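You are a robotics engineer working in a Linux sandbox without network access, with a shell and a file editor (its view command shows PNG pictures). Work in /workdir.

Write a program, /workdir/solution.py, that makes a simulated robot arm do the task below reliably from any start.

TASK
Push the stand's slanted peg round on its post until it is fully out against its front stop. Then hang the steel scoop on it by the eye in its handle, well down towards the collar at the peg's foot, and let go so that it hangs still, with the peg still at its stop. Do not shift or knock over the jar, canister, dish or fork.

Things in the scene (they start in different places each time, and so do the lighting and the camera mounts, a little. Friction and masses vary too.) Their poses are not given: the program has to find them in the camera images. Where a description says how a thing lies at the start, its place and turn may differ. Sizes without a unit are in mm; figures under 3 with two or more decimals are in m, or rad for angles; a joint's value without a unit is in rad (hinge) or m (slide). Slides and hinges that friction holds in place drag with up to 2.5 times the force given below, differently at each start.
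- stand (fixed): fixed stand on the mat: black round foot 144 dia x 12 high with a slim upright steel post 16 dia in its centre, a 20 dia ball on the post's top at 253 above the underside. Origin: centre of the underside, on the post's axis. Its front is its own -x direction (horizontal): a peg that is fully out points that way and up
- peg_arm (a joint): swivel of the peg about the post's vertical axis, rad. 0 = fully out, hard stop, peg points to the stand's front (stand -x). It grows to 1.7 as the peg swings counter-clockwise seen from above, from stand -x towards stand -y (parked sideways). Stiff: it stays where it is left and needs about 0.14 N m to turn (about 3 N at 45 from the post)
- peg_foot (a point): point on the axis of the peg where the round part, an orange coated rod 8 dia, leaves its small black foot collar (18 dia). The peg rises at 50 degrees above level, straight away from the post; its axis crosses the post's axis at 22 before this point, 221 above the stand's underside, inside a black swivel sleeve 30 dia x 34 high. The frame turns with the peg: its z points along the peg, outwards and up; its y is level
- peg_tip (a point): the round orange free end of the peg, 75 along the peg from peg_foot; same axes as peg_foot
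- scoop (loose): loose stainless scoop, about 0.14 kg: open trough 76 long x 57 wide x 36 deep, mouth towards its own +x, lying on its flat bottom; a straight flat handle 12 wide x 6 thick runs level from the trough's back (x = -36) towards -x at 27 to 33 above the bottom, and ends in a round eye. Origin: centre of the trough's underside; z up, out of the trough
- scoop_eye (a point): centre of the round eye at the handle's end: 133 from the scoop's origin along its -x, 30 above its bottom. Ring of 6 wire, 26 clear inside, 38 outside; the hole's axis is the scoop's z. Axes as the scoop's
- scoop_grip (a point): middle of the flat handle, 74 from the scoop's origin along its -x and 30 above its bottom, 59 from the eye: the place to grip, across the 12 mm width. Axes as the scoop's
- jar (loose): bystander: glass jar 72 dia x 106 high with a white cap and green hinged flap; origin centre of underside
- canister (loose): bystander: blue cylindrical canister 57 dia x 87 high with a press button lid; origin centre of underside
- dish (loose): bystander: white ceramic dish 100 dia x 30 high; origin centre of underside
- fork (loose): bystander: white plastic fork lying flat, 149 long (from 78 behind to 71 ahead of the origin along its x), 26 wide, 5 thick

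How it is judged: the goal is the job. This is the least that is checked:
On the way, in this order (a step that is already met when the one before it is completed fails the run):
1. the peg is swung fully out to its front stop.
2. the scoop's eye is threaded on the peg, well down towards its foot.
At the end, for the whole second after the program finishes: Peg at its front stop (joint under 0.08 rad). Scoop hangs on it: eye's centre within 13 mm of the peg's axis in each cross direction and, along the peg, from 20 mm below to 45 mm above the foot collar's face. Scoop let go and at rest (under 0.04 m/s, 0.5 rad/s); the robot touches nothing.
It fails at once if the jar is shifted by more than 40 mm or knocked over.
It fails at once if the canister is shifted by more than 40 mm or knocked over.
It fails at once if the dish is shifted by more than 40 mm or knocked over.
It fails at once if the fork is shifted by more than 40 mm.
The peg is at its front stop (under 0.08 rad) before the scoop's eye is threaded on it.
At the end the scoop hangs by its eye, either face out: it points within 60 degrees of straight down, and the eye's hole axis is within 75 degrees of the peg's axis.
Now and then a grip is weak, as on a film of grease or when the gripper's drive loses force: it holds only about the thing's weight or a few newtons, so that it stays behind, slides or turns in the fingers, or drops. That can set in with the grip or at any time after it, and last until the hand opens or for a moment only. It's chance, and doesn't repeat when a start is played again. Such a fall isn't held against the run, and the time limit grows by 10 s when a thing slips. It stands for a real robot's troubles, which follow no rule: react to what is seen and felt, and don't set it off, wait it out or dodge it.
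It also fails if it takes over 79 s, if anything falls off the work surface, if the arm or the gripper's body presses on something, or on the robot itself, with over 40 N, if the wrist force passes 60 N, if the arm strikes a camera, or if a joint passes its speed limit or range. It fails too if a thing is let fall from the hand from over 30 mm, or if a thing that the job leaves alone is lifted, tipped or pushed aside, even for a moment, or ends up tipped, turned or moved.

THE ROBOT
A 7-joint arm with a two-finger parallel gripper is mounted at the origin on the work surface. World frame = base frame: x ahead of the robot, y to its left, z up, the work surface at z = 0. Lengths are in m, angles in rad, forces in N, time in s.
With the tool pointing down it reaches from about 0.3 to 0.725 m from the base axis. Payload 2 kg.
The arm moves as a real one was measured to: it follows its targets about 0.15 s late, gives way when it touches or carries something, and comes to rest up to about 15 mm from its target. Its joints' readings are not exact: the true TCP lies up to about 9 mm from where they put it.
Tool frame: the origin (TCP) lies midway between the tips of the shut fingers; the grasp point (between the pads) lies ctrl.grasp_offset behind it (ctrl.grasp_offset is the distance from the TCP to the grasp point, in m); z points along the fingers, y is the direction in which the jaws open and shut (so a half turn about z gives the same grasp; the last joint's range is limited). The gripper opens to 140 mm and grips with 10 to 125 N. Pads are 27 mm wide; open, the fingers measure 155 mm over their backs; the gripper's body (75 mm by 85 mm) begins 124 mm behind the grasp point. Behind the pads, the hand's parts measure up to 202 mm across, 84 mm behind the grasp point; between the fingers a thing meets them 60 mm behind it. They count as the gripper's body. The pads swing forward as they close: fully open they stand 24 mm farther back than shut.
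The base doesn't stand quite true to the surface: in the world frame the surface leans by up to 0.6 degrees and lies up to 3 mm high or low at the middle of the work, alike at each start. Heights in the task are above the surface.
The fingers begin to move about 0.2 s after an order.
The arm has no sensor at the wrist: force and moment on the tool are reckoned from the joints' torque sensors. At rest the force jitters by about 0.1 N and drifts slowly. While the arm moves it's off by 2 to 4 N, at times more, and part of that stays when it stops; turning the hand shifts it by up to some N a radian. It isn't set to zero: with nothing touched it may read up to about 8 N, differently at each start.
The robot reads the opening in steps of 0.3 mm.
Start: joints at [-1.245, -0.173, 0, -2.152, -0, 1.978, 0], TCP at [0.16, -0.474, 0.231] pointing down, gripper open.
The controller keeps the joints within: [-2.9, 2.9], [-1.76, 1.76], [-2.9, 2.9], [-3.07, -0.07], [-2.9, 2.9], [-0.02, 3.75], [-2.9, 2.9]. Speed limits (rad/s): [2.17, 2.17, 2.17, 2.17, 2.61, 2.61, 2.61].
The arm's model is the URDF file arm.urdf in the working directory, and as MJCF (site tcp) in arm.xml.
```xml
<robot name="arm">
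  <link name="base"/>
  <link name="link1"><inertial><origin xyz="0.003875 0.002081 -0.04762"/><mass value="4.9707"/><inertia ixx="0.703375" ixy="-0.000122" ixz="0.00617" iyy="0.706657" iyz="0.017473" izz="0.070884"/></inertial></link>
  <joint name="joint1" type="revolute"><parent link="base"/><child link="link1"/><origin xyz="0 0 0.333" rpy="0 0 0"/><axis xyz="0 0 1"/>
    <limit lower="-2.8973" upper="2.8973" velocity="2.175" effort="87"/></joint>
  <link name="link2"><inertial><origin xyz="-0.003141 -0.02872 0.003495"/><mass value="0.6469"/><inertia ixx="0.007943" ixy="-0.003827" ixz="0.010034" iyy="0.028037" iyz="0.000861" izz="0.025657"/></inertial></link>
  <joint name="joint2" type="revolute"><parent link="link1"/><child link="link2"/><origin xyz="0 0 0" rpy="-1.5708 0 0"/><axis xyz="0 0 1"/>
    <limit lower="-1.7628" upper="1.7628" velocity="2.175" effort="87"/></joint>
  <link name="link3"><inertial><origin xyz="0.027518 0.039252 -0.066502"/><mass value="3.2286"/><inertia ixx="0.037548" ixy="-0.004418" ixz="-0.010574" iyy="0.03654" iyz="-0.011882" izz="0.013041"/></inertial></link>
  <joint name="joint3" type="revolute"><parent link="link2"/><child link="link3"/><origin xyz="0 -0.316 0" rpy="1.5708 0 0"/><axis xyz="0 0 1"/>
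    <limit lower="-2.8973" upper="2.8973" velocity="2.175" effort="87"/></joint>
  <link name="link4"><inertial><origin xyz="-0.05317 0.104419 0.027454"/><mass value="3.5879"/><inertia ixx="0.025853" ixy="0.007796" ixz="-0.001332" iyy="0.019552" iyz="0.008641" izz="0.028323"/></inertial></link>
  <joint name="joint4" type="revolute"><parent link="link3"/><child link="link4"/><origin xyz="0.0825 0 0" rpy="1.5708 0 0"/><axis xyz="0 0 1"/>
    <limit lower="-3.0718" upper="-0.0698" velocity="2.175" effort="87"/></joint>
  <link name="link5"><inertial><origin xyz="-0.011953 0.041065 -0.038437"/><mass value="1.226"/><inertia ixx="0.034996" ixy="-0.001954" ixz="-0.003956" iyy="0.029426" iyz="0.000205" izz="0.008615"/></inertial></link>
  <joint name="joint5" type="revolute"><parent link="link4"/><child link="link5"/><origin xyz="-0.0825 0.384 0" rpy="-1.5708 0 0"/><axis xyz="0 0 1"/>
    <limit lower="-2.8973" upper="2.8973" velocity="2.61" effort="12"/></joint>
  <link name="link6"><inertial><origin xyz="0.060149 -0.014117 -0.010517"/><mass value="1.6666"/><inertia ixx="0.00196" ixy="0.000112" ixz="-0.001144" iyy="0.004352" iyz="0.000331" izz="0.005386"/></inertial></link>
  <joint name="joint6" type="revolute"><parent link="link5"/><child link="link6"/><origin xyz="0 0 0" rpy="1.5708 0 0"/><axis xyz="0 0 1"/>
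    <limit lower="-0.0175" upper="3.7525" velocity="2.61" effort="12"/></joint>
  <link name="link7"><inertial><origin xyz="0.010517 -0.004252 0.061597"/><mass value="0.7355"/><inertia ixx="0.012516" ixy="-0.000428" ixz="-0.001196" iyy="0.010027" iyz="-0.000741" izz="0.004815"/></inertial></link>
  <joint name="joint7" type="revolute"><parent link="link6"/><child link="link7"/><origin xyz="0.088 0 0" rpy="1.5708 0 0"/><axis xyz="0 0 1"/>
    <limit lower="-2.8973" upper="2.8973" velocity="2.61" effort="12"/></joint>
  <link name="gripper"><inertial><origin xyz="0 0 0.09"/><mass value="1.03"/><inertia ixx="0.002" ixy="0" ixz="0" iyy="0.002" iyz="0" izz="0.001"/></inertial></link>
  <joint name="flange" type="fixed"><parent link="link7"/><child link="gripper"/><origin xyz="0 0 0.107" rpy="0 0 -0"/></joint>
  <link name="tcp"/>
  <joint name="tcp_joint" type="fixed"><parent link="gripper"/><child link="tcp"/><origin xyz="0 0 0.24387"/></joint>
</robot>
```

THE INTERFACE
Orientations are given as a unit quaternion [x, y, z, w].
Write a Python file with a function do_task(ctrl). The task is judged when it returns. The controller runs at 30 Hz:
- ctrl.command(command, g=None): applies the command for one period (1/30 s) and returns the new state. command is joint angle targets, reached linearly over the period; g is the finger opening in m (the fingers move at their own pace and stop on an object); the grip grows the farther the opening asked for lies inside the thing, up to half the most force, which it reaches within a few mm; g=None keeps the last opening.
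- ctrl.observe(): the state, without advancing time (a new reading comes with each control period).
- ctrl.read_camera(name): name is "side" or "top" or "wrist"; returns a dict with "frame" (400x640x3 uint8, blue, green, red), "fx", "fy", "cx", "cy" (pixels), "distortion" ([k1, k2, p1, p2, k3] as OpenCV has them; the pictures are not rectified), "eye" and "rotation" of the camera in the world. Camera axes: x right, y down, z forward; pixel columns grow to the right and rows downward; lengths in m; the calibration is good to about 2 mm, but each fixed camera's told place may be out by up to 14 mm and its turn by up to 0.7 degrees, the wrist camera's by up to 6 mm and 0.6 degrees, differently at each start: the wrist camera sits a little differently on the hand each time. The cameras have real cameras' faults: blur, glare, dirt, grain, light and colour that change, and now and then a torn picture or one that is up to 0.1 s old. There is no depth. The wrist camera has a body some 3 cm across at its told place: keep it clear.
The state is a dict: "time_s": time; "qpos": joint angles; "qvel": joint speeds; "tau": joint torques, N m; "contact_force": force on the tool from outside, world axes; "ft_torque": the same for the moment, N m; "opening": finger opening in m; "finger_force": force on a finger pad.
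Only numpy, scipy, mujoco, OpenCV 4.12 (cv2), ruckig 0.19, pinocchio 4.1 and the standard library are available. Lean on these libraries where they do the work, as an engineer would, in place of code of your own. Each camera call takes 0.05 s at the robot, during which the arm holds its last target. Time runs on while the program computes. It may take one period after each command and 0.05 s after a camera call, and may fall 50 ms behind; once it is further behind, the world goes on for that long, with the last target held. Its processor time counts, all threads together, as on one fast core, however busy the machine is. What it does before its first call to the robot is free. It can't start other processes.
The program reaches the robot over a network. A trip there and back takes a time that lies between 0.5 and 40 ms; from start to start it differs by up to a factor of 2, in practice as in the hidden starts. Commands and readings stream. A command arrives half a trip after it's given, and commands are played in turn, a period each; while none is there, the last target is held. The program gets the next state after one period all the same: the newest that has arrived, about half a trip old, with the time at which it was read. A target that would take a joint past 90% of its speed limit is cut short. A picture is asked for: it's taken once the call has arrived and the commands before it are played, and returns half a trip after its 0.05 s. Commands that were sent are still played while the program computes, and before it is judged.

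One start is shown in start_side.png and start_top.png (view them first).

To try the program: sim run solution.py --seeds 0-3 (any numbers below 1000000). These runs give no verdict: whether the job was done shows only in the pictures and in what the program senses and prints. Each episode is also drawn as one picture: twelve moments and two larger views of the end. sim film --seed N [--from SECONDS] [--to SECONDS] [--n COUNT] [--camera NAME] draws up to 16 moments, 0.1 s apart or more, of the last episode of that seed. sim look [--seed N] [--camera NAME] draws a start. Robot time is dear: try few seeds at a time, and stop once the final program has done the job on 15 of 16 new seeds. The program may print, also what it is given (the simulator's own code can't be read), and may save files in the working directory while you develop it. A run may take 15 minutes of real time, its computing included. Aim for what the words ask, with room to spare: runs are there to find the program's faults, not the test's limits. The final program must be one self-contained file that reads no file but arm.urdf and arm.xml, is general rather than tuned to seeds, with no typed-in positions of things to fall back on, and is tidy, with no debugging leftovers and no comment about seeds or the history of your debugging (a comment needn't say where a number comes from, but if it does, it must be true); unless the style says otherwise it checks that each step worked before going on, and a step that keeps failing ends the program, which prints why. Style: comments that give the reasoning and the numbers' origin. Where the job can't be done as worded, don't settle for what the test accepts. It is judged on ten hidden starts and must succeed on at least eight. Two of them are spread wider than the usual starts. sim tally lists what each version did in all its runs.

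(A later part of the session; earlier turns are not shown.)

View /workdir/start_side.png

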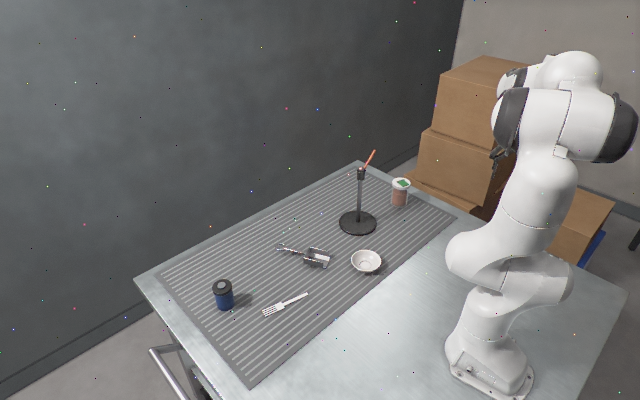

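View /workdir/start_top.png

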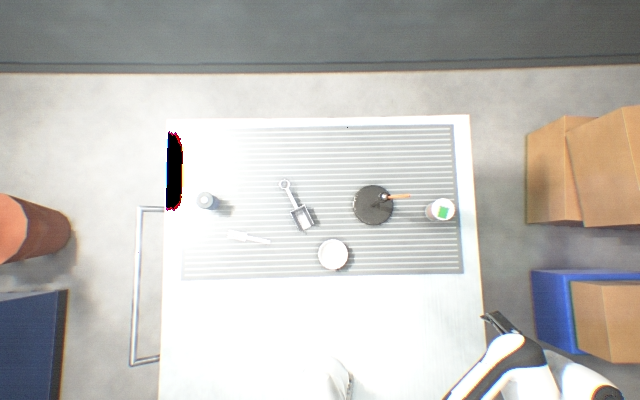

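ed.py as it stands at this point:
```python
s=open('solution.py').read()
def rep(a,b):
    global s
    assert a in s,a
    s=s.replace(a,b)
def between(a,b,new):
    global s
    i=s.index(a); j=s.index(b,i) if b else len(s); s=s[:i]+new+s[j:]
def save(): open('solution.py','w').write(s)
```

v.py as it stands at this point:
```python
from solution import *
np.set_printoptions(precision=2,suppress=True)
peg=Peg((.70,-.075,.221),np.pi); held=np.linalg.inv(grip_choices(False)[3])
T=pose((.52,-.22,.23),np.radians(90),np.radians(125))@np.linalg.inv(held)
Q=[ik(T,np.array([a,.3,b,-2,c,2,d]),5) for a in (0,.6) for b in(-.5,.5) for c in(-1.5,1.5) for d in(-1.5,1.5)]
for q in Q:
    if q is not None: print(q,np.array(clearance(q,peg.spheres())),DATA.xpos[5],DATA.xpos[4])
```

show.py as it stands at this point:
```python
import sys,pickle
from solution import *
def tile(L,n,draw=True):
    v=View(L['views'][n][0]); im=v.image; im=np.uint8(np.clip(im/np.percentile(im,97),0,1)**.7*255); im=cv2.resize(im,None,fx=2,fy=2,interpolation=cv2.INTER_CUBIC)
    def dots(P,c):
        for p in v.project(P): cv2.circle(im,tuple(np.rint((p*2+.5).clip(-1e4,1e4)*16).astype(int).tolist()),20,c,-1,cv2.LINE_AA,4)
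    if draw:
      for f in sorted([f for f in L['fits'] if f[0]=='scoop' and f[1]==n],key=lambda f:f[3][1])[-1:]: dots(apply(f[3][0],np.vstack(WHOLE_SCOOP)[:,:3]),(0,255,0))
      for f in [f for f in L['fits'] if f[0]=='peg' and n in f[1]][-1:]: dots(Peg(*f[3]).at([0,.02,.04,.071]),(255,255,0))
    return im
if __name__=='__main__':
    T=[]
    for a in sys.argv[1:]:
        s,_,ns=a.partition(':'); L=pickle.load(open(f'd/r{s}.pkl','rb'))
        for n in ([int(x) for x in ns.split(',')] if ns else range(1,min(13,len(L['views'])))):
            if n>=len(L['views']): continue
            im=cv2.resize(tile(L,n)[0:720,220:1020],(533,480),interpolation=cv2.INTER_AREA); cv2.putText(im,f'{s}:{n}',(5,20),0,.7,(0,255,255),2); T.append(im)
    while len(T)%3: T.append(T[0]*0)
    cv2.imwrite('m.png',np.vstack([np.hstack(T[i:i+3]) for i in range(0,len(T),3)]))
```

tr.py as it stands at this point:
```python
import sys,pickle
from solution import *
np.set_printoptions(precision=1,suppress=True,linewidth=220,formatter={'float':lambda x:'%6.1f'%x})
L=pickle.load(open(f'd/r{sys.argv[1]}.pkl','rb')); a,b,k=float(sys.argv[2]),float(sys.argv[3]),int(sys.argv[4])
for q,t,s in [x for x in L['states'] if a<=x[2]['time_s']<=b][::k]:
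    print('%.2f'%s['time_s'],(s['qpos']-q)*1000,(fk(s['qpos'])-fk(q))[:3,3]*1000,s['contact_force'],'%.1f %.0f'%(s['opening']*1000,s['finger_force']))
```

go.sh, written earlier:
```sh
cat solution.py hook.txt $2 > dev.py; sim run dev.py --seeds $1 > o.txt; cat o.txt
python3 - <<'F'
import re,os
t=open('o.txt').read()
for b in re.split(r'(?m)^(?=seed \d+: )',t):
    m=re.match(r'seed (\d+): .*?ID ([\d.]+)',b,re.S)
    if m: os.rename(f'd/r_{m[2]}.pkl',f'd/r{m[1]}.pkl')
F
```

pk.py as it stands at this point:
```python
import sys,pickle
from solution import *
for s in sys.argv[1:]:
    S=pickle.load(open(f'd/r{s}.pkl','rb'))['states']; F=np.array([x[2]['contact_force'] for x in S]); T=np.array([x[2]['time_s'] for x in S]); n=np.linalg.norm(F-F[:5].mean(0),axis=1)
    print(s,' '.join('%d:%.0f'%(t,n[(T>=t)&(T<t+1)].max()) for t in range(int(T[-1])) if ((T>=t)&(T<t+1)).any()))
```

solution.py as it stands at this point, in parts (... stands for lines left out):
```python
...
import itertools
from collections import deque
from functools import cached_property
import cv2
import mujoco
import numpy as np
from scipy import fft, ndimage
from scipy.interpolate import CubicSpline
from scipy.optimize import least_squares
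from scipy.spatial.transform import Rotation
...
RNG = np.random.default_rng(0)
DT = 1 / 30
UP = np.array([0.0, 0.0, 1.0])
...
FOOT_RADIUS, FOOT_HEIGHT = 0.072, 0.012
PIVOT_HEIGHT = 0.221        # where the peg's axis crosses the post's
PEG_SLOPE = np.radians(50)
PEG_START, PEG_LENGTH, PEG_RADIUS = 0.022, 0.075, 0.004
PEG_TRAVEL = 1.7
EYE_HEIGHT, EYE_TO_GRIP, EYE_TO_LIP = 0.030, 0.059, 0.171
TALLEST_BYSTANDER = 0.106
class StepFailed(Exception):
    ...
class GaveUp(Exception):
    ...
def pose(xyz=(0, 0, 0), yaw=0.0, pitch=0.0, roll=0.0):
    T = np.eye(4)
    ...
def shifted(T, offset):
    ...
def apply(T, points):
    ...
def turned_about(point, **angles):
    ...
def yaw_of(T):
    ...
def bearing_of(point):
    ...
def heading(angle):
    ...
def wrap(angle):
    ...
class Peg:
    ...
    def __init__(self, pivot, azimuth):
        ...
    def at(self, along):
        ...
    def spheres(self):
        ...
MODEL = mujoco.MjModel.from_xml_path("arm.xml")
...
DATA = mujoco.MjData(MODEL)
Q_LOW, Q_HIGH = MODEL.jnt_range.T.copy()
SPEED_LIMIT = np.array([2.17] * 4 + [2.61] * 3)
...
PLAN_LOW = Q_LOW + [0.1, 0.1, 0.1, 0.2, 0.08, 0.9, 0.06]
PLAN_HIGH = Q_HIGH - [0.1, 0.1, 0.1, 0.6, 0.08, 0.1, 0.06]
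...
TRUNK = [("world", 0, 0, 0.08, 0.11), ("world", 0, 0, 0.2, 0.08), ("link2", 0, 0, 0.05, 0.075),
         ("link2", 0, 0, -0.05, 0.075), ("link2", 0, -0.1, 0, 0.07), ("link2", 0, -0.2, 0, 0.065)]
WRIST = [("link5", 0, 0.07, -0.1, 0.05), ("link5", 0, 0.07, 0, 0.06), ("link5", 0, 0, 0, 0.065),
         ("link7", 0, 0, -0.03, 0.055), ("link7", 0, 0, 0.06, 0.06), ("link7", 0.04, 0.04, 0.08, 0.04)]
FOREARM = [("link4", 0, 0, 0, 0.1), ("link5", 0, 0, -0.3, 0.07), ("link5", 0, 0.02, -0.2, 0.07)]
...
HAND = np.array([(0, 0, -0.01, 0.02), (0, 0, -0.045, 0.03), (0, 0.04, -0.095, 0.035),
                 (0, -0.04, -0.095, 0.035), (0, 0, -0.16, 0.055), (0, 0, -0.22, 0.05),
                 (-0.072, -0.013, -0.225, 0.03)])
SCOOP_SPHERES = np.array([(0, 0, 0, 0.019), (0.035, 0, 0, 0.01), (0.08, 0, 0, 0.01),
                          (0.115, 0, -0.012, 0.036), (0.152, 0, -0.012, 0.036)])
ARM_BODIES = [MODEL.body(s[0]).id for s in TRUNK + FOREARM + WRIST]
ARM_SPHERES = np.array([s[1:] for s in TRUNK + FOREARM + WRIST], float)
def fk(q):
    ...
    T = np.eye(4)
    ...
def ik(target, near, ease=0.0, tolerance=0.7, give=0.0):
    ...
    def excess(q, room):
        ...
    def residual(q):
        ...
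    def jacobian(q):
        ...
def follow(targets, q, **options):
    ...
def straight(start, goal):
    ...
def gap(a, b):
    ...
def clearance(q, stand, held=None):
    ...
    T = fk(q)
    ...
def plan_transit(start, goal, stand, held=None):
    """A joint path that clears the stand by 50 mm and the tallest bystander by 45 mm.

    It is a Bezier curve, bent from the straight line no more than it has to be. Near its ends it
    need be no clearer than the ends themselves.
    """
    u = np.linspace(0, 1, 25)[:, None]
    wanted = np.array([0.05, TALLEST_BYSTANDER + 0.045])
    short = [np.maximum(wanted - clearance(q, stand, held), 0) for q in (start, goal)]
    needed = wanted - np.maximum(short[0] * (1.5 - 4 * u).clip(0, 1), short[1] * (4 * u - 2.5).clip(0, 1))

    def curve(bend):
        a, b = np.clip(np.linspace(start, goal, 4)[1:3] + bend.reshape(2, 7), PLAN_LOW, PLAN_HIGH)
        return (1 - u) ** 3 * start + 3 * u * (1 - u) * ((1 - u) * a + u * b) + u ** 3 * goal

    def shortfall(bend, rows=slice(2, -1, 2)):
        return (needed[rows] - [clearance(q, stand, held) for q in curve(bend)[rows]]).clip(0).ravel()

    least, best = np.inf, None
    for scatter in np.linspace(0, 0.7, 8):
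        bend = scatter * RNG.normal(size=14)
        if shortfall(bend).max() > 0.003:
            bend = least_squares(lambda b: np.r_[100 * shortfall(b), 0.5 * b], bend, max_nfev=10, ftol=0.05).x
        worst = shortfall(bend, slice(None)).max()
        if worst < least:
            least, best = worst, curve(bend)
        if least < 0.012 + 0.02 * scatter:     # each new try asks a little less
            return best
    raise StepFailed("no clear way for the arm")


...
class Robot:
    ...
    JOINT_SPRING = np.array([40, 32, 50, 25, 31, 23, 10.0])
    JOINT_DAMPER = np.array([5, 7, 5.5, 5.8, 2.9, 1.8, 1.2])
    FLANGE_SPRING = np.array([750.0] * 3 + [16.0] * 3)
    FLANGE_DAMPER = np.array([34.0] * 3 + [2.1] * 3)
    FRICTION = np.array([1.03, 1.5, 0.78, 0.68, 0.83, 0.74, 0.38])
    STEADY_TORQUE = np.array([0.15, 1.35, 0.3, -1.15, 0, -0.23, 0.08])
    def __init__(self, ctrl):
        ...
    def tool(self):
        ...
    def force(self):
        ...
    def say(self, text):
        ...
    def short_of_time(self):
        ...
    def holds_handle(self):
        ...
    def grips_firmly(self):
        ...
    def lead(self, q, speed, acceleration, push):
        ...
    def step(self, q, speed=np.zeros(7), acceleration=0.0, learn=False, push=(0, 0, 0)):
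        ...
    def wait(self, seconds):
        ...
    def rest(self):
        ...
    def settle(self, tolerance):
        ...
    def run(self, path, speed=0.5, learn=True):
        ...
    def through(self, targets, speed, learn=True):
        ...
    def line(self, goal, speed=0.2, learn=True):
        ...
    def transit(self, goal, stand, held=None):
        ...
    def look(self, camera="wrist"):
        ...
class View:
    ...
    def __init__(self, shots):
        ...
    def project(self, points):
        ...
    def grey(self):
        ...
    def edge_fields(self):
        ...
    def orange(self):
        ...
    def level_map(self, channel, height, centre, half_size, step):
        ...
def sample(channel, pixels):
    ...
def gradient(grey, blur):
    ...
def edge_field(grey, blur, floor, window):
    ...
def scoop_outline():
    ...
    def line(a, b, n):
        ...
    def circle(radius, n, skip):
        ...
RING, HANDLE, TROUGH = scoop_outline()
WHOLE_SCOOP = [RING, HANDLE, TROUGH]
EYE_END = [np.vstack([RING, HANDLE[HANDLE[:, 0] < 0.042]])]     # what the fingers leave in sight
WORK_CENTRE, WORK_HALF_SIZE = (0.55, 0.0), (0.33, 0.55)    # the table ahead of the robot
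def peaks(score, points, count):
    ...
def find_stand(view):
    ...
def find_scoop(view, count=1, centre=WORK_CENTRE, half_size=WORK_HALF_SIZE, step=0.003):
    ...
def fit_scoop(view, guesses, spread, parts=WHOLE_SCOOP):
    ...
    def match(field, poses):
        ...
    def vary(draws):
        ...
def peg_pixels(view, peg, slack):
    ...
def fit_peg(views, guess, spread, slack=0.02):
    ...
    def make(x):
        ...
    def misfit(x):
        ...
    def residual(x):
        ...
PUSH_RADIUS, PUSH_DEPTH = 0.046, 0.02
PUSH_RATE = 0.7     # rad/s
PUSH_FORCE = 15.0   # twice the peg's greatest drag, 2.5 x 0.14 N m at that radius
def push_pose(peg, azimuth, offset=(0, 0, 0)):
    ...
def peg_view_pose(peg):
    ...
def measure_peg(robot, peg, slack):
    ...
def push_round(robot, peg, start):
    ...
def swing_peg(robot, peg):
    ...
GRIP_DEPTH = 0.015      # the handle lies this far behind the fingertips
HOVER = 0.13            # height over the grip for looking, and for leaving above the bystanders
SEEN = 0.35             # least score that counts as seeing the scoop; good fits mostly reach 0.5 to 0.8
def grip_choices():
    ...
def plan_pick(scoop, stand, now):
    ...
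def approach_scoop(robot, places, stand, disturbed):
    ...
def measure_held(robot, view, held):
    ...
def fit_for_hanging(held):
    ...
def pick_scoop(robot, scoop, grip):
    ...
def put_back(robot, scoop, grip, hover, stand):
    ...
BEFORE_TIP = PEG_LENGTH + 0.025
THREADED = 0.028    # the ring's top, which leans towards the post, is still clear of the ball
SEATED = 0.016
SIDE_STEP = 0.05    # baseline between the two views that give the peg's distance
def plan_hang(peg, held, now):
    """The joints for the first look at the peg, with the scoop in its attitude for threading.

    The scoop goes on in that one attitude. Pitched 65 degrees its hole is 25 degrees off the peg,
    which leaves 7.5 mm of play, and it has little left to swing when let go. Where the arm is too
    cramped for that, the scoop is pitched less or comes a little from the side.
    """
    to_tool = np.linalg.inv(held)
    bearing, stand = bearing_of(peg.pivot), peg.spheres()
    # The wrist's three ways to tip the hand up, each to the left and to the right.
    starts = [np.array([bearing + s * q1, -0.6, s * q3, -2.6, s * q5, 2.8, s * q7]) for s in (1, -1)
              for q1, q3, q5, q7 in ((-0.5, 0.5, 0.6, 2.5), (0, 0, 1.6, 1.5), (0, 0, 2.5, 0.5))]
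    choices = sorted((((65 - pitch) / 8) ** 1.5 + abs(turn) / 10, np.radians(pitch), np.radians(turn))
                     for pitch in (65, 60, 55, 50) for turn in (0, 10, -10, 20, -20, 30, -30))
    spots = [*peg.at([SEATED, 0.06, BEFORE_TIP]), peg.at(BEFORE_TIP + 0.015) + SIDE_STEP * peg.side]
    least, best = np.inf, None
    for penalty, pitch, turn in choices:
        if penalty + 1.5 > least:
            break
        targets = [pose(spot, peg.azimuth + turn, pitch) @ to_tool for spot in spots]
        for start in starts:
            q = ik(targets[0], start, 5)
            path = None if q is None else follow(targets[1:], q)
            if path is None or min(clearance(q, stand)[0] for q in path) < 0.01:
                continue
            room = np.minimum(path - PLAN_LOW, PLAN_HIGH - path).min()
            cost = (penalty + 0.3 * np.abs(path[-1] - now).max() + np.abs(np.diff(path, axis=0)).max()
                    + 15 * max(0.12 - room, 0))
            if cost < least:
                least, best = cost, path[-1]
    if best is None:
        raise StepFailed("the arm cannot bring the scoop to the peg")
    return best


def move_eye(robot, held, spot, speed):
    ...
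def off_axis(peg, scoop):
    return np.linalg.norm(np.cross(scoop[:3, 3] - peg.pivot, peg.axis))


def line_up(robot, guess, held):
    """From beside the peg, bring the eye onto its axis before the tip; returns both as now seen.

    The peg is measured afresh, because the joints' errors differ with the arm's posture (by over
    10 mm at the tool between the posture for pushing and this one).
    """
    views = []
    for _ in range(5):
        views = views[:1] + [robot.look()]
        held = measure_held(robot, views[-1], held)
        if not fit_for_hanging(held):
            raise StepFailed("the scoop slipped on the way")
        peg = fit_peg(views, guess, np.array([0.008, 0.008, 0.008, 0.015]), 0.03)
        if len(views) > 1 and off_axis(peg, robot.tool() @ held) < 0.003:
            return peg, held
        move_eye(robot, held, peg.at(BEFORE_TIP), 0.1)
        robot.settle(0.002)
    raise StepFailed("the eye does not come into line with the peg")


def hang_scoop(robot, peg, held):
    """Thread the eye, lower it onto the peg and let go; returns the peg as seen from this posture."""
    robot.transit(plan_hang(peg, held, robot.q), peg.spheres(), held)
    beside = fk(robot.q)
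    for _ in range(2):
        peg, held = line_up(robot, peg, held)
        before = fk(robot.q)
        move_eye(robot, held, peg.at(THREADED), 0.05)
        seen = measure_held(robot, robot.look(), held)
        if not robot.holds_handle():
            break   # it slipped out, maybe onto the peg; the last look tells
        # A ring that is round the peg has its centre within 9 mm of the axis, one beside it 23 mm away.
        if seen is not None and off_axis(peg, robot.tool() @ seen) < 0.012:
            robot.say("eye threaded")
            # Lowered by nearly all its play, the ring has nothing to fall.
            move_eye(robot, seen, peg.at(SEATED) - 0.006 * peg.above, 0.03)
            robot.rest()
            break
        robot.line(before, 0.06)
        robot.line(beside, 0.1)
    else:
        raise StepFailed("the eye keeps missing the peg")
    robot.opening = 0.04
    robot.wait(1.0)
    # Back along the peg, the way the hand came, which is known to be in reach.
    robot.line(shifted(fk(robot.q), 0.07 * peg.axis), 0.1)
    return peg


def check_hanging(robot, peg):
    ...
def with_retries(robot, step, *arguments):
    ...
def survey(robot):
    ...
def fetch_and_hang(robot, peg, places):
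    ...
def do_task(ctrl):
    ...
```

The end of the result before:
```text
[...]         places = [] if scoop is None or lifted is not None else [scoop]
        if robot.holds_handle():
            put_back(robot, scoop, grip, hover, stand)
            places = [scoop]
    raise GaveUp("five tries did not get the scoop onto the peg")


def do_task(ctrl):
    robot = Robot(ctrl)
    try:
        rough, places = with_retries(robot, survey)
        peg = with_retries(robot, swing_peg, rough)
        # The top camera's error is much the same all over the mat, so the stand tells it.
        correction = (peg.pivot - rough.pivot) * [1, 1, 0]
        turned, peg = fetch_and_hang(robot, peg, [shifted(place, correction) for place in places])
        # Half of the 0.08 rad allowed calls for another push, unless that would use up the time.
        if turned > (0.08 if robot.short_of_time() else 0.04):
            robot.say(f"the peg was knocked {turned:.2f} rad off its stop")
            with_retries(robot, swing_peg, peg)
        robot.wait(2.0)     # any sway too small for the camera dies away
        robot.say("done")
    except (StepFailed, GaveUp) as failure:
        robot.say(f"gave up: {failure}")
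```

```bash
cd /workdir; python3 - <<'E'
from ed import *
rep('''    The peg is measured afresh, because the joints' errors differ with the arm's posture (by over
    10 mm at the tool between the posture for pushing and this one).''','''    The peg is measured afresh: with the errors of the joints and of the camera's mount, its place
    as seen from this posture can be over 10 mm from its place as seen from above.''')
rep("# Back along the peg, the way the hand came, which is known to be in reach.","# Back along the peg, the way the hand came.")
save()
E
cat > v.py <<'E'
import pickle,collections,time
from solution import *
np.set_printoptions(precision=2,suppress=True,linewidth=200)
for s in (3,9,21,7,11):
    L=pickle.load(open(f'd/r{s}.pkl','rb')); F=[f for f in L['fits'] if f[0]=='peg']
    try: p=fit_peg([View(L['views'][2][0])],Peg(*F[0][2]),np.array([.04,.04,.002,.3]),.04); print(s,(p.pivot-F[1][3][0])*1000,round(wrap(p.azimuth-F[1][3][1]),2))
    except StepFailed as e: print(s,e)
R=np.random.default_rng(1); n=collections.Counter()
for i in range(150):
    x,y=R.uniform(.42,.73),R.uniform(-.28,.28); az=np.pi+R.uniform(-.5,.5); d=R.uniform(.7,1.7)
    while True:
        r,b=R.uniform(.5,.75),R.uniform(-.55,.55); g=r*heading(b)
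        if np.hypot(g[0]-x,g[1]-y)>.15: break
    yaw=b+np.pi+R.uniform(-.6,.6); S=pose(g+.03*UP,yaw)@pose((-.059,0,0))
    P0,P=Peg((x,y,.225),az+d),Peg((x,y,.225),az); B=bearing_of(P.pivot); st='view'
    try:
        V=peg_view_pose(P0); q=ik(V,np.array([B,0,0,-1.6,0,1.7,wrap(B-yaw_of(V))]),5); assert q is not None
        plan_transit(np.array([-1.245,-.173,0,-2.152,0,1.978,0]),q,P0.spheres())
        o=dict(tolerance=2,give=.025); a=P0.azimuth+.85; st='down'
        q=follow(straight(V,push_pose(P0,a,(.015,0,-.03))),q,**o)[-1]; q=follow(straight(fk(q),push_pose(P0,a)),q,**o)[-1]; st='arc'
        sw=np.linspace(0,.85+1.9,20); path=follow([push_pose(P0,a-u) for u in sw[1:]],q); q=CubicSpline(sw,path)(.85+d-.6); st='view2'
        q=follow(straight(fk(q),peg_view_pose(P)),q,**o)[-1]; st='pick'
        G,q1=plan_pick(S,P.spheres(),q); st='t1'; plan_transit(q,q1,P.spheres()); st='hang'
        q2=plan_hang(P,np.linalg.inv(G),q1); st='t2'; plan_transit(q1,q2,P.spheres(),np.linalg.inv(G)); st='ok'
    except (StepFailed,TypeError,AssertionError,ValueError,IndexError): print(st,'stand r%.2f b%.2f az%.2f d%.2f'%(np.hypot(x,y),B,az-np.pi,d),'scoop r%.2f dy%.2f gap%.2f'%(r,wrap(yaw-b-np.pi),np.hypot(g[0]-x,g[1]-y)))
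    n[st]+=1
print(n)
E
OMP_NUM_THREADS=1 python3 v.py
```

```text
3 [-0.04 -0.1  -4.86] 0.0
9 [-0.    0.05 -0.4 ] 0.0
21 [ 0.94  0.18 -7.96] 0.0
7 [-0.02 -0.03 -1.68] 0.0
11 [ 0.15  0.05 -0.61] 0.0
t2 stand r0.51 b-0.05 az-0.37 d1.10 scoop r0.69 dy-0.02 gap0.21
hang stand r0.43 b-0.07 az-0.13 d1.18 scoop r0.53 dy0.07 gap0.15
t2 stand r0.66 b-0.40 az-0.31 d1.37 scoop r0.63 dy0.55 gap0.23
hang stand r0.45 b-0.03 az0.14 d1.08 scoop r0.75 dy-0.24 gap0.30
hang stand r0.42 b-0.09 az-0.22 d0.81 scoop r0.68 dy-0.55 gap0.26
t2 stand r0.51 b0.23 az-0.30 d1.26 scoop r0.70 dy0.13 gap0.20
Counter({'ok': 144, 't2': 3, 'hang': 3})
```

```bash
cd /workdir; python3 - <<'E'
from ed import *
rep('for scatter in np.linspace(0, 0.7, 8):','for scatter in np.linspace(0, 1, 24) ** 0.7:')
rep('''        if least < 0.012 + 0.02 * scatter:     # each new try asks a little less''','''        if least < 0.012 + 0.015 * scatter:    # each new try asks a little less''')
rep('"""A joint path that clears the stand by 50 mm and the tallest bystander by 45 mm.','"""A joint path that aims to clear the stand by 50 mm and the tallest bystander by 45 mm.')
rep('for pitch in (65, 60, 55, 50) for turn in (0, 10, -10, 20, -20, 30, -30))','for pitch in range(65, 44, -5) for turn in range(-30, 31, 10))')
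save()
E
OMP_NUM_THREADS=1 python3 v.py | tail -n +6; cp solution.py cand.py; bash go.sh 100-107; python3 pk.py 100 101 102 103 104 105 106 107
cat > end.py <<'E'
import sys,glob,cv2,numpy as np
T=[]
for s in sys.argv[1:]:
    f=max(glob.glob(f'pics/film_*_{s}.png'),key=lambda p:int(p.split('_')[1])); im=cv2.imread(f)[675:]
    im=np.hstack([im[30:380,130:470],im[70:420,680:1120]]); cv2.putText(im,s,(5,25),0,.8,(0,255,255),2); T.append(im)
if len(T)%2:T.append(T[0]*0)
cv2.imwrite('m.png',np.vstack([np.hstack(T[i:i+2]) for i in range(0,len(T),2)]))
E
python3 end.py 100 101 102 103 104 105 106 107
```

View /workdir/m.png

```text
hang stand r0.43 b-0.07 az-0.13 d1.18 scoop r0.53 dy0.07 gap0.15
hang stand r0.45 b-0.03 az0.14 d1.08 scoop r0.75 dy-0.24 gap0.30
Counter({'ok': 148, 'hang': 2})
seed 100: ran (33.57 s, 0.94 s of it while the program computed)
  peaks (forces smoothed over 0.04 s; joint_speed as a share of its limit): {'wrist_N': 21.96, 'joint_speed': 0.65}
  printed:
     12.0 s: peg swung 1.41 rad to its stop
     17.4 s: scoop lifted
     26.8 s: eye threaded
     29.9 s: scoop hangs still, its eye -2 mm from the collar
     32.2 s: done
    P1:[15 14  1] 0.008 P2:[-6 -5  1] 0.012 s3:0.68 s4:0.79 s4:0.77 s5:0.58 s5:0.57 P5:[ 3 11  1] 0.006 s6:0.67 s6:0.67 P6:[-5 11  8] 0.017 s7:0.62 s7:0.62 P7:[-3 11  7] 0.020 s8:0.59 s8:0.58 s9:0.67 s10:0.68 P10:[0 1 0] 0.017
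    ID 469.0033
seed 101: ran (46.58 s, 1.22 s of it while the program computed)
  peaks (forces smoothed over 0.04 s; joint_speed as a share of its limit): {'wrist_N': 22.16, 'joint_speed': 0.65}
  printed:
     11.0 s: peg swung 1.41 rad to its stop
     19.5 s: the grip did not hold
     20.5 s: the wrist camera finds no scoop within reach
     31.7 s: scoop lifted
     39.6 s: eye threaded
     43.0 s: scoop hangs still, its eye 4 mm from the collar
     45.2 s: done
    P1:[ 4 -7  1] -0.021 P2:[-3 -6  1] -0.013 s3:0.75 s5:0.16 s7:0.80 s8:0.70 s8:0.67 s9:0.81 s9:0.82 P9:[-4 11  3] 0.020 s10:0.75 s10:0.75 P10:[-6 10  6] 0.011 s11:0.68 s11:0.68 s12:0.72 s13:0.72 P13:[0 1 0] 0.014
    ID 452.2151
seed 102: ran (33.02 s, 0.85 s of it while the program computed)
  peaks (forces smoothed over 0.04 s; joint_speed as a share of its limit): {'wrist_N': 21.92, 'joint_speed': 0.64}
  printed:
     11.1 s: peg swung 1.33 rad to its stop
     16.9 s: scoop lifted
     25.9 s: eye threaded
     29.5 s: scoop hangs still, its eye 10 mm from the collar
     31.7 s: done
    P1:[-12 -17   0] -0.055 P2:[ 2 -1  0] -0.010 s3:0.69 s4:0.70 s4:0.71 s5:0.79 s5:0.80 P5:[9 3 6] 0.012 s6:0.76 s6:0.76 P6:[8 3 7] 0.021 s7:0.68 s7:0.68 s8:0.59 s9:0.60 P9:[0 0 0] 0.001
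    ID 454.1683
seed 103: ran (33.87 s, 0.74 s of it while the program computed)
  peaks (forces smoothed over 0.04 s; joint_speed as a share of its limit): {'wrist_N': 23.29, 'joint_speed': 0.65}
  printed:
     10.3 s: peg swung 0.97 rad to its stop
     18.7 s: scoop lifted
     27.0 s: eye threaded
     30.4 s: scoop hangs still, its eye 1 mm from the collar
     32.6 s: done
    P1:[ -2 -27   1] 0.082 P2:[ 0 -6  0] -0.006 s3:0.71 s4:0.81 s4:0.67 s5:0.71 s5:0.70 P5:[-2  7 -3] 0.010 s6:0.65 s6:0.66 P6:[-5  6  1] 0.033 s7:0.66 s7:0.66 s8:0.60 s9:0.60 P9:[0 0 0] 0.015
    ID 459.6699
seed 104: ran (34.95 s, 1.27 s of it while the program computed)
  peaks (forces smoothed over 0.04 s; joint_speed as a share of its limit): {'wrist_N': 21.24, 'joint_speed': 0.65}
  printed:
     11.8 s: peg swung 1.50 rad to its stop
     18.2 s: scoop lifted
     28.1 s: eye threaded
     31.4 s: scoop hangs still, its eye -0 mm from the collar
     33.6 s: done
    P1:[ 26 -18   0] -0.148 P2:[-5 -1  0] 0.058 s3:0.61 s4:0.71 s4:0.70 s5:0.76 s5:0.76 P5:[1 8 3] 0.001 s6:0.78 s6:0.81 P6:[-3  7  6] 0.005 s7:0.80 s7:0.80 P7:[-3  7  6] 0.006 s8:0.76 s8:0.76 s9:0.80 s10:0.79 P10:[0 0 0] 0.005
    ID 472.8259
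seed 105: ran (33.69 s, 1.07 s of it while the program computed)
  peaks (forces smoothed over 0.04 s; joint_speed as a share of its limit): {'wrist_N': 20.6, 'joint_speed': 0.65}
  printed:
     11.1 s: peg swung 1.04 rad to its stop
     16.9 s: scoop lifted
     26.7 s: eye threaded
     30.1 s: scoop hangs still, its eye 0 mm from the collar
     32.4 s: done
    P1:[ -9 -22   1] -0.075 P2:[ 3 -5  1] -0.116 s3:0.57 s4:0.68 s4:0.58 s5:0.82 s5:0.82 P5:[-2  0  0] 0.001 s6:0.79 s6:0.79 P6:[-8 -1  7] 0.017 s7:0.86 s7:0.86 P7:[-8 -1  7] 0.015 s8:0.78 s8:0.77 s9:0.78 s10:0.77 P10:[0 0 0] -0.003
    ID 450.9860
seed 106: ran (37.4 s, 1.41 s of it while the program computed)
  peaks (forces smoothed over 0.04 s; joint_speed as a share of its limit): {'wrist_N': 21.47, 'joint_speed': 0.64}
  printed:
     10.2 s: peg swung 0.85 rad to its stop
     19.2 s: scoop lifted
     30.5 s: eye threaded
     33.9 s: scoop hangs still, its eye -2 mm from the collar
     36.1 s: done
    P1:[5 1 1] -0.096 P2:[-2 -2  1] -0.019 s3:0.66 s4:0.76 s4:0.66 s5:0.74 s5:0.74 P5:[4 7 0] 0.003 s6:0.74 s6:0.73 P6:[-2  6  8] 0.030 s7:0.80 s7:0.79 P7:[-2  6  7] 0.020 s8:0.72 s8:0.72 s9:0.71 s10:0.71 P10:[0 0 0] -0.000
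    ID 447.1253
seed 107: ran (69.24 s, 2.68 s of it while the program computed)
  peaks (forces smoothed over 0.04 s; joint_speed as a share of its limit): {'wrist_N': 20.98, 'joint_speed': 0.65}
  printed:
     11.4 s: peg swung 1.32 rad to its stop
     16.9 s: scoop lifted
     23.7 s: eye threaded
     27.1 s: scoop hangs still, its eye 11 mm from the collar
     27.1 s: the orange patch does not fit the peg (2.4 pixels out)
     37.7 s: the wrist camera finds no scoop within reach
     48.5 s: the wrist camera finds no scoop within reach
     59.1 s: the wrist camera finds no scoop within reach
     67.5 s: the wrist camera finds no scoop within reach
     67.5 s: gave up: five tries did not get the scoop onto the peg
    P1:[ 0 11  0] 0.099 P2:[ 2 -3  0] -0.021 s3:0.80 s4:0.82 s4:0.75 s5:0.48 s5:0.45 P5:[-1  4  2] 0.008 s6:0.53 s6:0.54 P6:[-4  2  7] 0.006 s7:0.39 s7:0.39 s8:0.56 s9:0.55 s11:0.19 s12:0.25 s14:0.19 s15:0.24 s17:0.20 s18:0.23 s20:0.19 s21:0.14
    ID 442.3059
seed 100 drawn, picture: /workdir/pics/film_61_100.png
seed 101 drawn, picture: /workdir/pics/film_61_101.png
seed 102 drawn, picture: /workdir/pics/film_61_102.png
seed 103 drawn, picture: /workdir/pics/film_61_103.png
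seed 104 drawn, picture: /workdir/pics/film_61_104.png
seed 105 drawn, picture: /workdir/pics/film_61_105.png
seed 106 drawn, picture: /workdir/pics/film_61_106.png
seed 107 drawn, picture: /workdir/pics/film_61_107.png
8 run
100 0:2 1:4 2:4 3:5 4:6 5:6 6:8 7:8 8:15 9:23 10:5 11:4 12:7 13:5 14:7 15:6 16:7 17:6 18:4 19:5 20:7 21:7 22:6 23:7 24:6 25:8 26:6 27:7 28:5 29:6 30:6 31:6
101 0:4 1:6 2:6 3:7 4:6 5:6 6:7 7:12 8:22 9:5 10:4 11:4 12:6 13:7 14:7 15:5 16:5 17:4 18:7 19:5 20:4 21:6 22:7 23:5 24:4 25:6 26:8 27:6 28:5 29:5 30:6 31:7 32:7 33:7 34:7 35:5 36:6 37:7 38:6 39:5 40:5 41:7 42:7 43:7 44:7
102 0:3 1:4 2:4 3:3 4:4 5:9 6:11 7:12 8:23 9:5 10:3 11:3 12:5 13:4 14:4 15:5 16:4 17:4 18:6 19:4 20:4 21:3 22:4 23:3 24:4 25:4 26:3 27:3 28:3 29:3 30:3
103 0:5 1:4 2:3 3:3 4:4 5:7 6:10 7:25 8:26 9:4 10:3 11:4 12:5 13:6 14:5 15:6 16:5 17:9 18:5 19:5 20:6 21:6 22:5 23:5 24:7 25:5 26:6 27:6 28:4 29:5 30:4 31:4
104 0:1 1:4 2:5 3:4 4:4 5:4 6:5 7:8 8:19 9:24 10:4 11:3 12:4 13:6 14:5 15:5 16:4 17:6 18:4 19:5 20:4 21:5 22:5 23:5 24:5 25:4 26:4 27:5 28:4 29:3 30:4 31:4 32:4
105 0:0 1:5 2:5 3:5 4:7 5:7 6:7 7:12 8:22 9:6 10:3 11:3 12:9 13:8 14:8 15:12 16:10 17:8 18:9 19:7 20:8 21:9 22:8 23:10 24:9 25:7 26:7 27:6 28:7 29:7 30:5 31:5
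106 0:3 1:5 2:5 3:6 4:5 5:6 6:11 7:22 8:9 9:4 10:3 11:5 12:8 13:9 14:8 15:7 16:7 17:7 18:8 19:6 20:7 21:7 22:7 23:5 24:5 25:7 26:7 27:6 28:5 29:7 30:7 31:5 32:6 33:6 34:5 35:5
107 0:2 1:7 2:8 3:8 4:8 5:10 6:13 7:11 8:22 9:21 10:6 11:4 12:5 13:5 14:6 15:5 16:5 17:4 18:5 19:5 20:4 21:4 22:5 23:5 24:5 25:5 26:5 27:5 28:5 29:5 30:5 31:5 32:8 33:7 34:8 35:7 36:6 37:3 38:7 39:8 40:6 41:6 42:7 43:9 44:7 45:9 46:7 47:5 48:3 49:7 50:10 51:6 52:5 53:10 54:8 55:7 56:8 57:6 58:5 59:5 60:9 61:8 62:6 63:5 64:9 65:8 66:7
```

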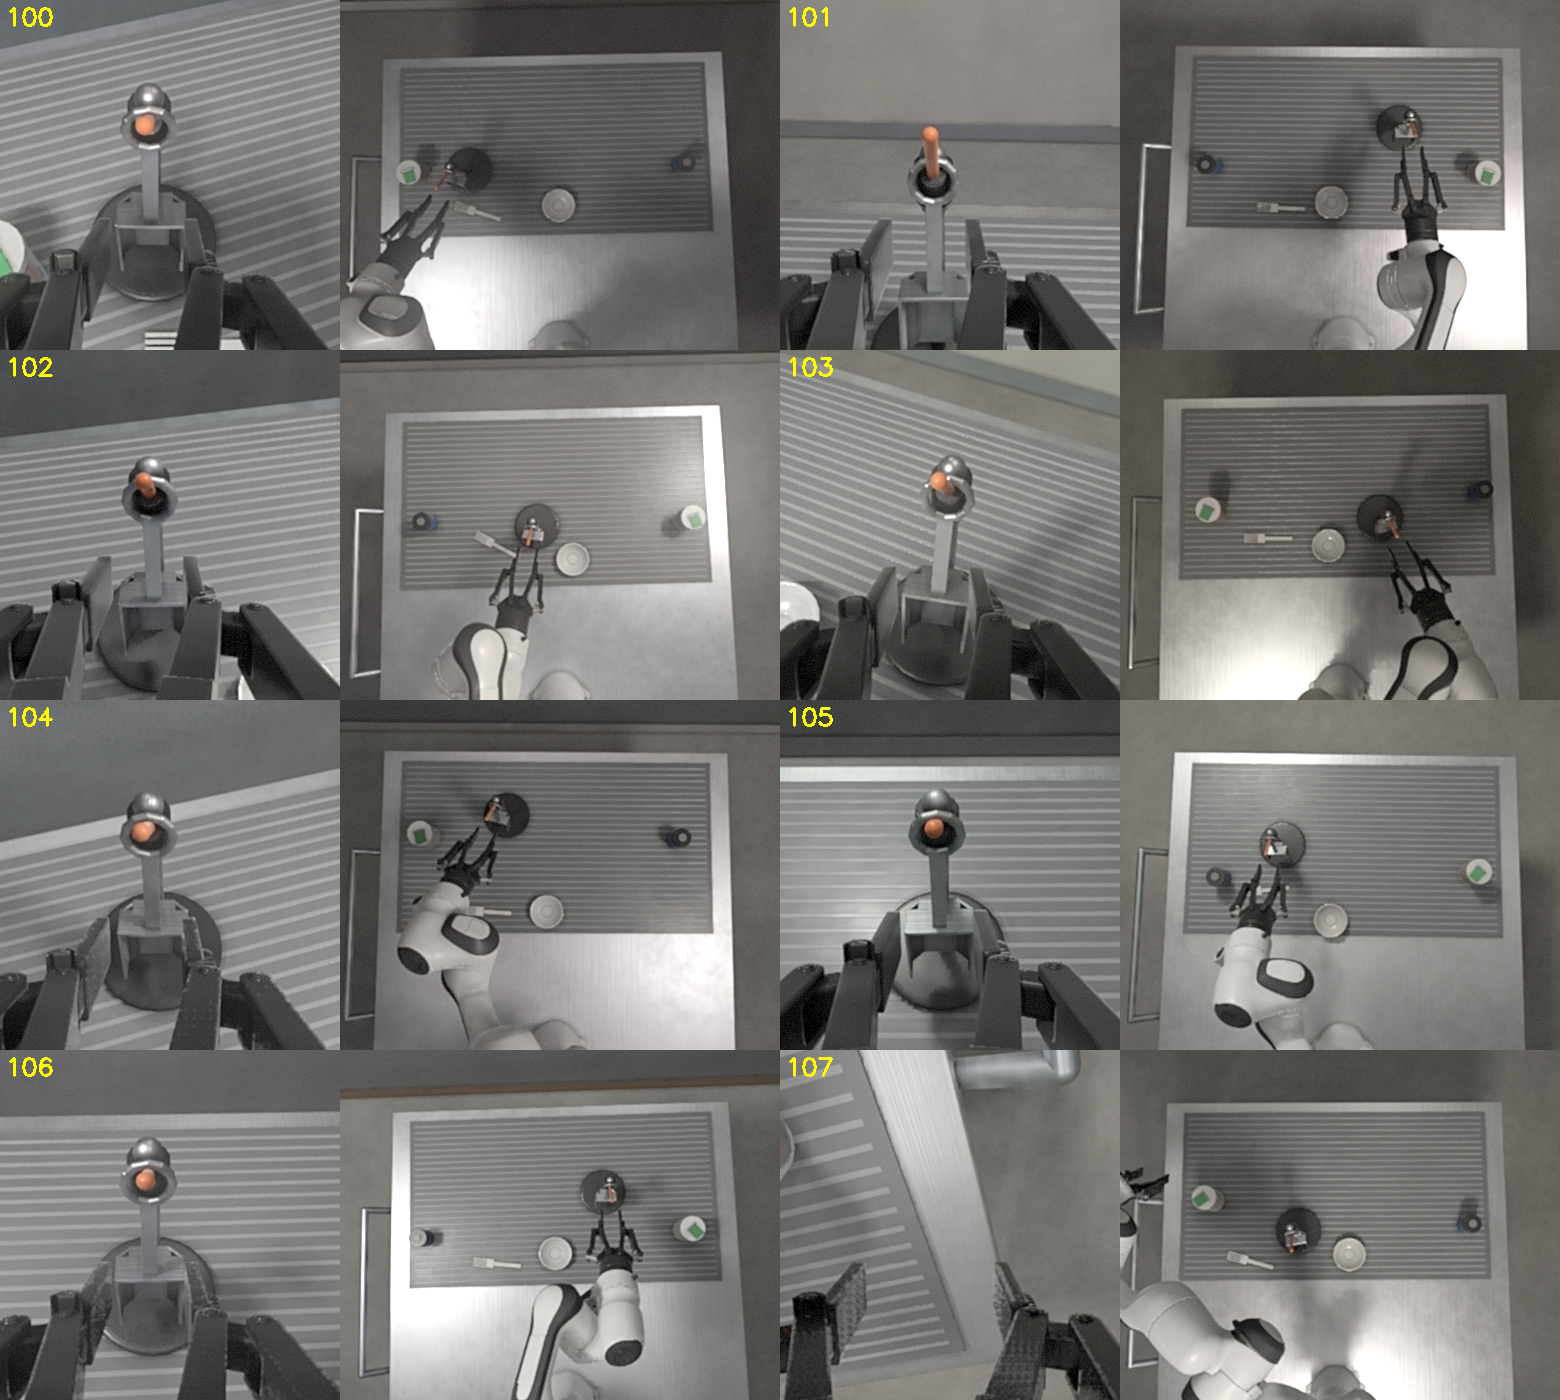

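```bash
cd /workdir; python3 show.py 107:2,5,6,7,8,9 101:3,4,5,6,7,8; python3 tr.py 101 17 19.6 4 | cut -c1-6,64-
```

View /workdir/m.png

```text
17.02 7    0.5    0.2] [   5.5   -4.6   -0.5] 40.1 0
17.15 4    0.5    6.6] [   4.3   -3.2    1.2] 40.1 0
17.28 0    0.0   11.4] [   5.5   -4.5   -0.0] 40.1 0
17.42 2   -0.1    7.9] [   5.4   -5.6   -0.7] 40.1 0
17.55 3    0.1    0.6] [   5.1   -3.9   -2.5] 40.1 0
17.68 4    0.3   -0.7] [   5.2   -4.4    0.3] 40.1 0
17.82 4    0.3   -0.7] [   5.5   -5.3   -0.4] 40.1 0
17.95 4    0.3   -0.7] [   4.8   -4.9   -0.2] 39.1 0
18.08 4    0.4   -0.7] [   3.8   -5.9    3.3] 8.8 63
18.22 2    0.4   -0.6] [   5.2   -6.5    1.7] 8.8 63
18.35 3    0.4   -0.6] [   5.0   -6.2    1.9] 8.8 63
18.48 3    0.4   -1.0] [   4.8   -6.2    1.7] 8.8 63
18.62 4    0.5   -8.6] [   3.6   -6.3   -2.9] 8.8 62
18.75 9    1.0  -21.4] [   4.9   -6.3   -4.2] 8.8 62
18.88 4    1.0  -28.3] [   4.0   -5.8   -5.6] 8.8 62
19.02 9    0.6  -25.8] [   5.4   -6.4   -3.6] 9.4 46
19.15 0    0.2  -16.8] [   4.4   -5.7    0.4] 1.6 0
19.28 6    0.2   -5.4] [   5.0   -5.4   -0.2] 0.0 0
19.42 5   -0.0    0.0] [   5.9   -6.2   -1.9] 0.0 0
```

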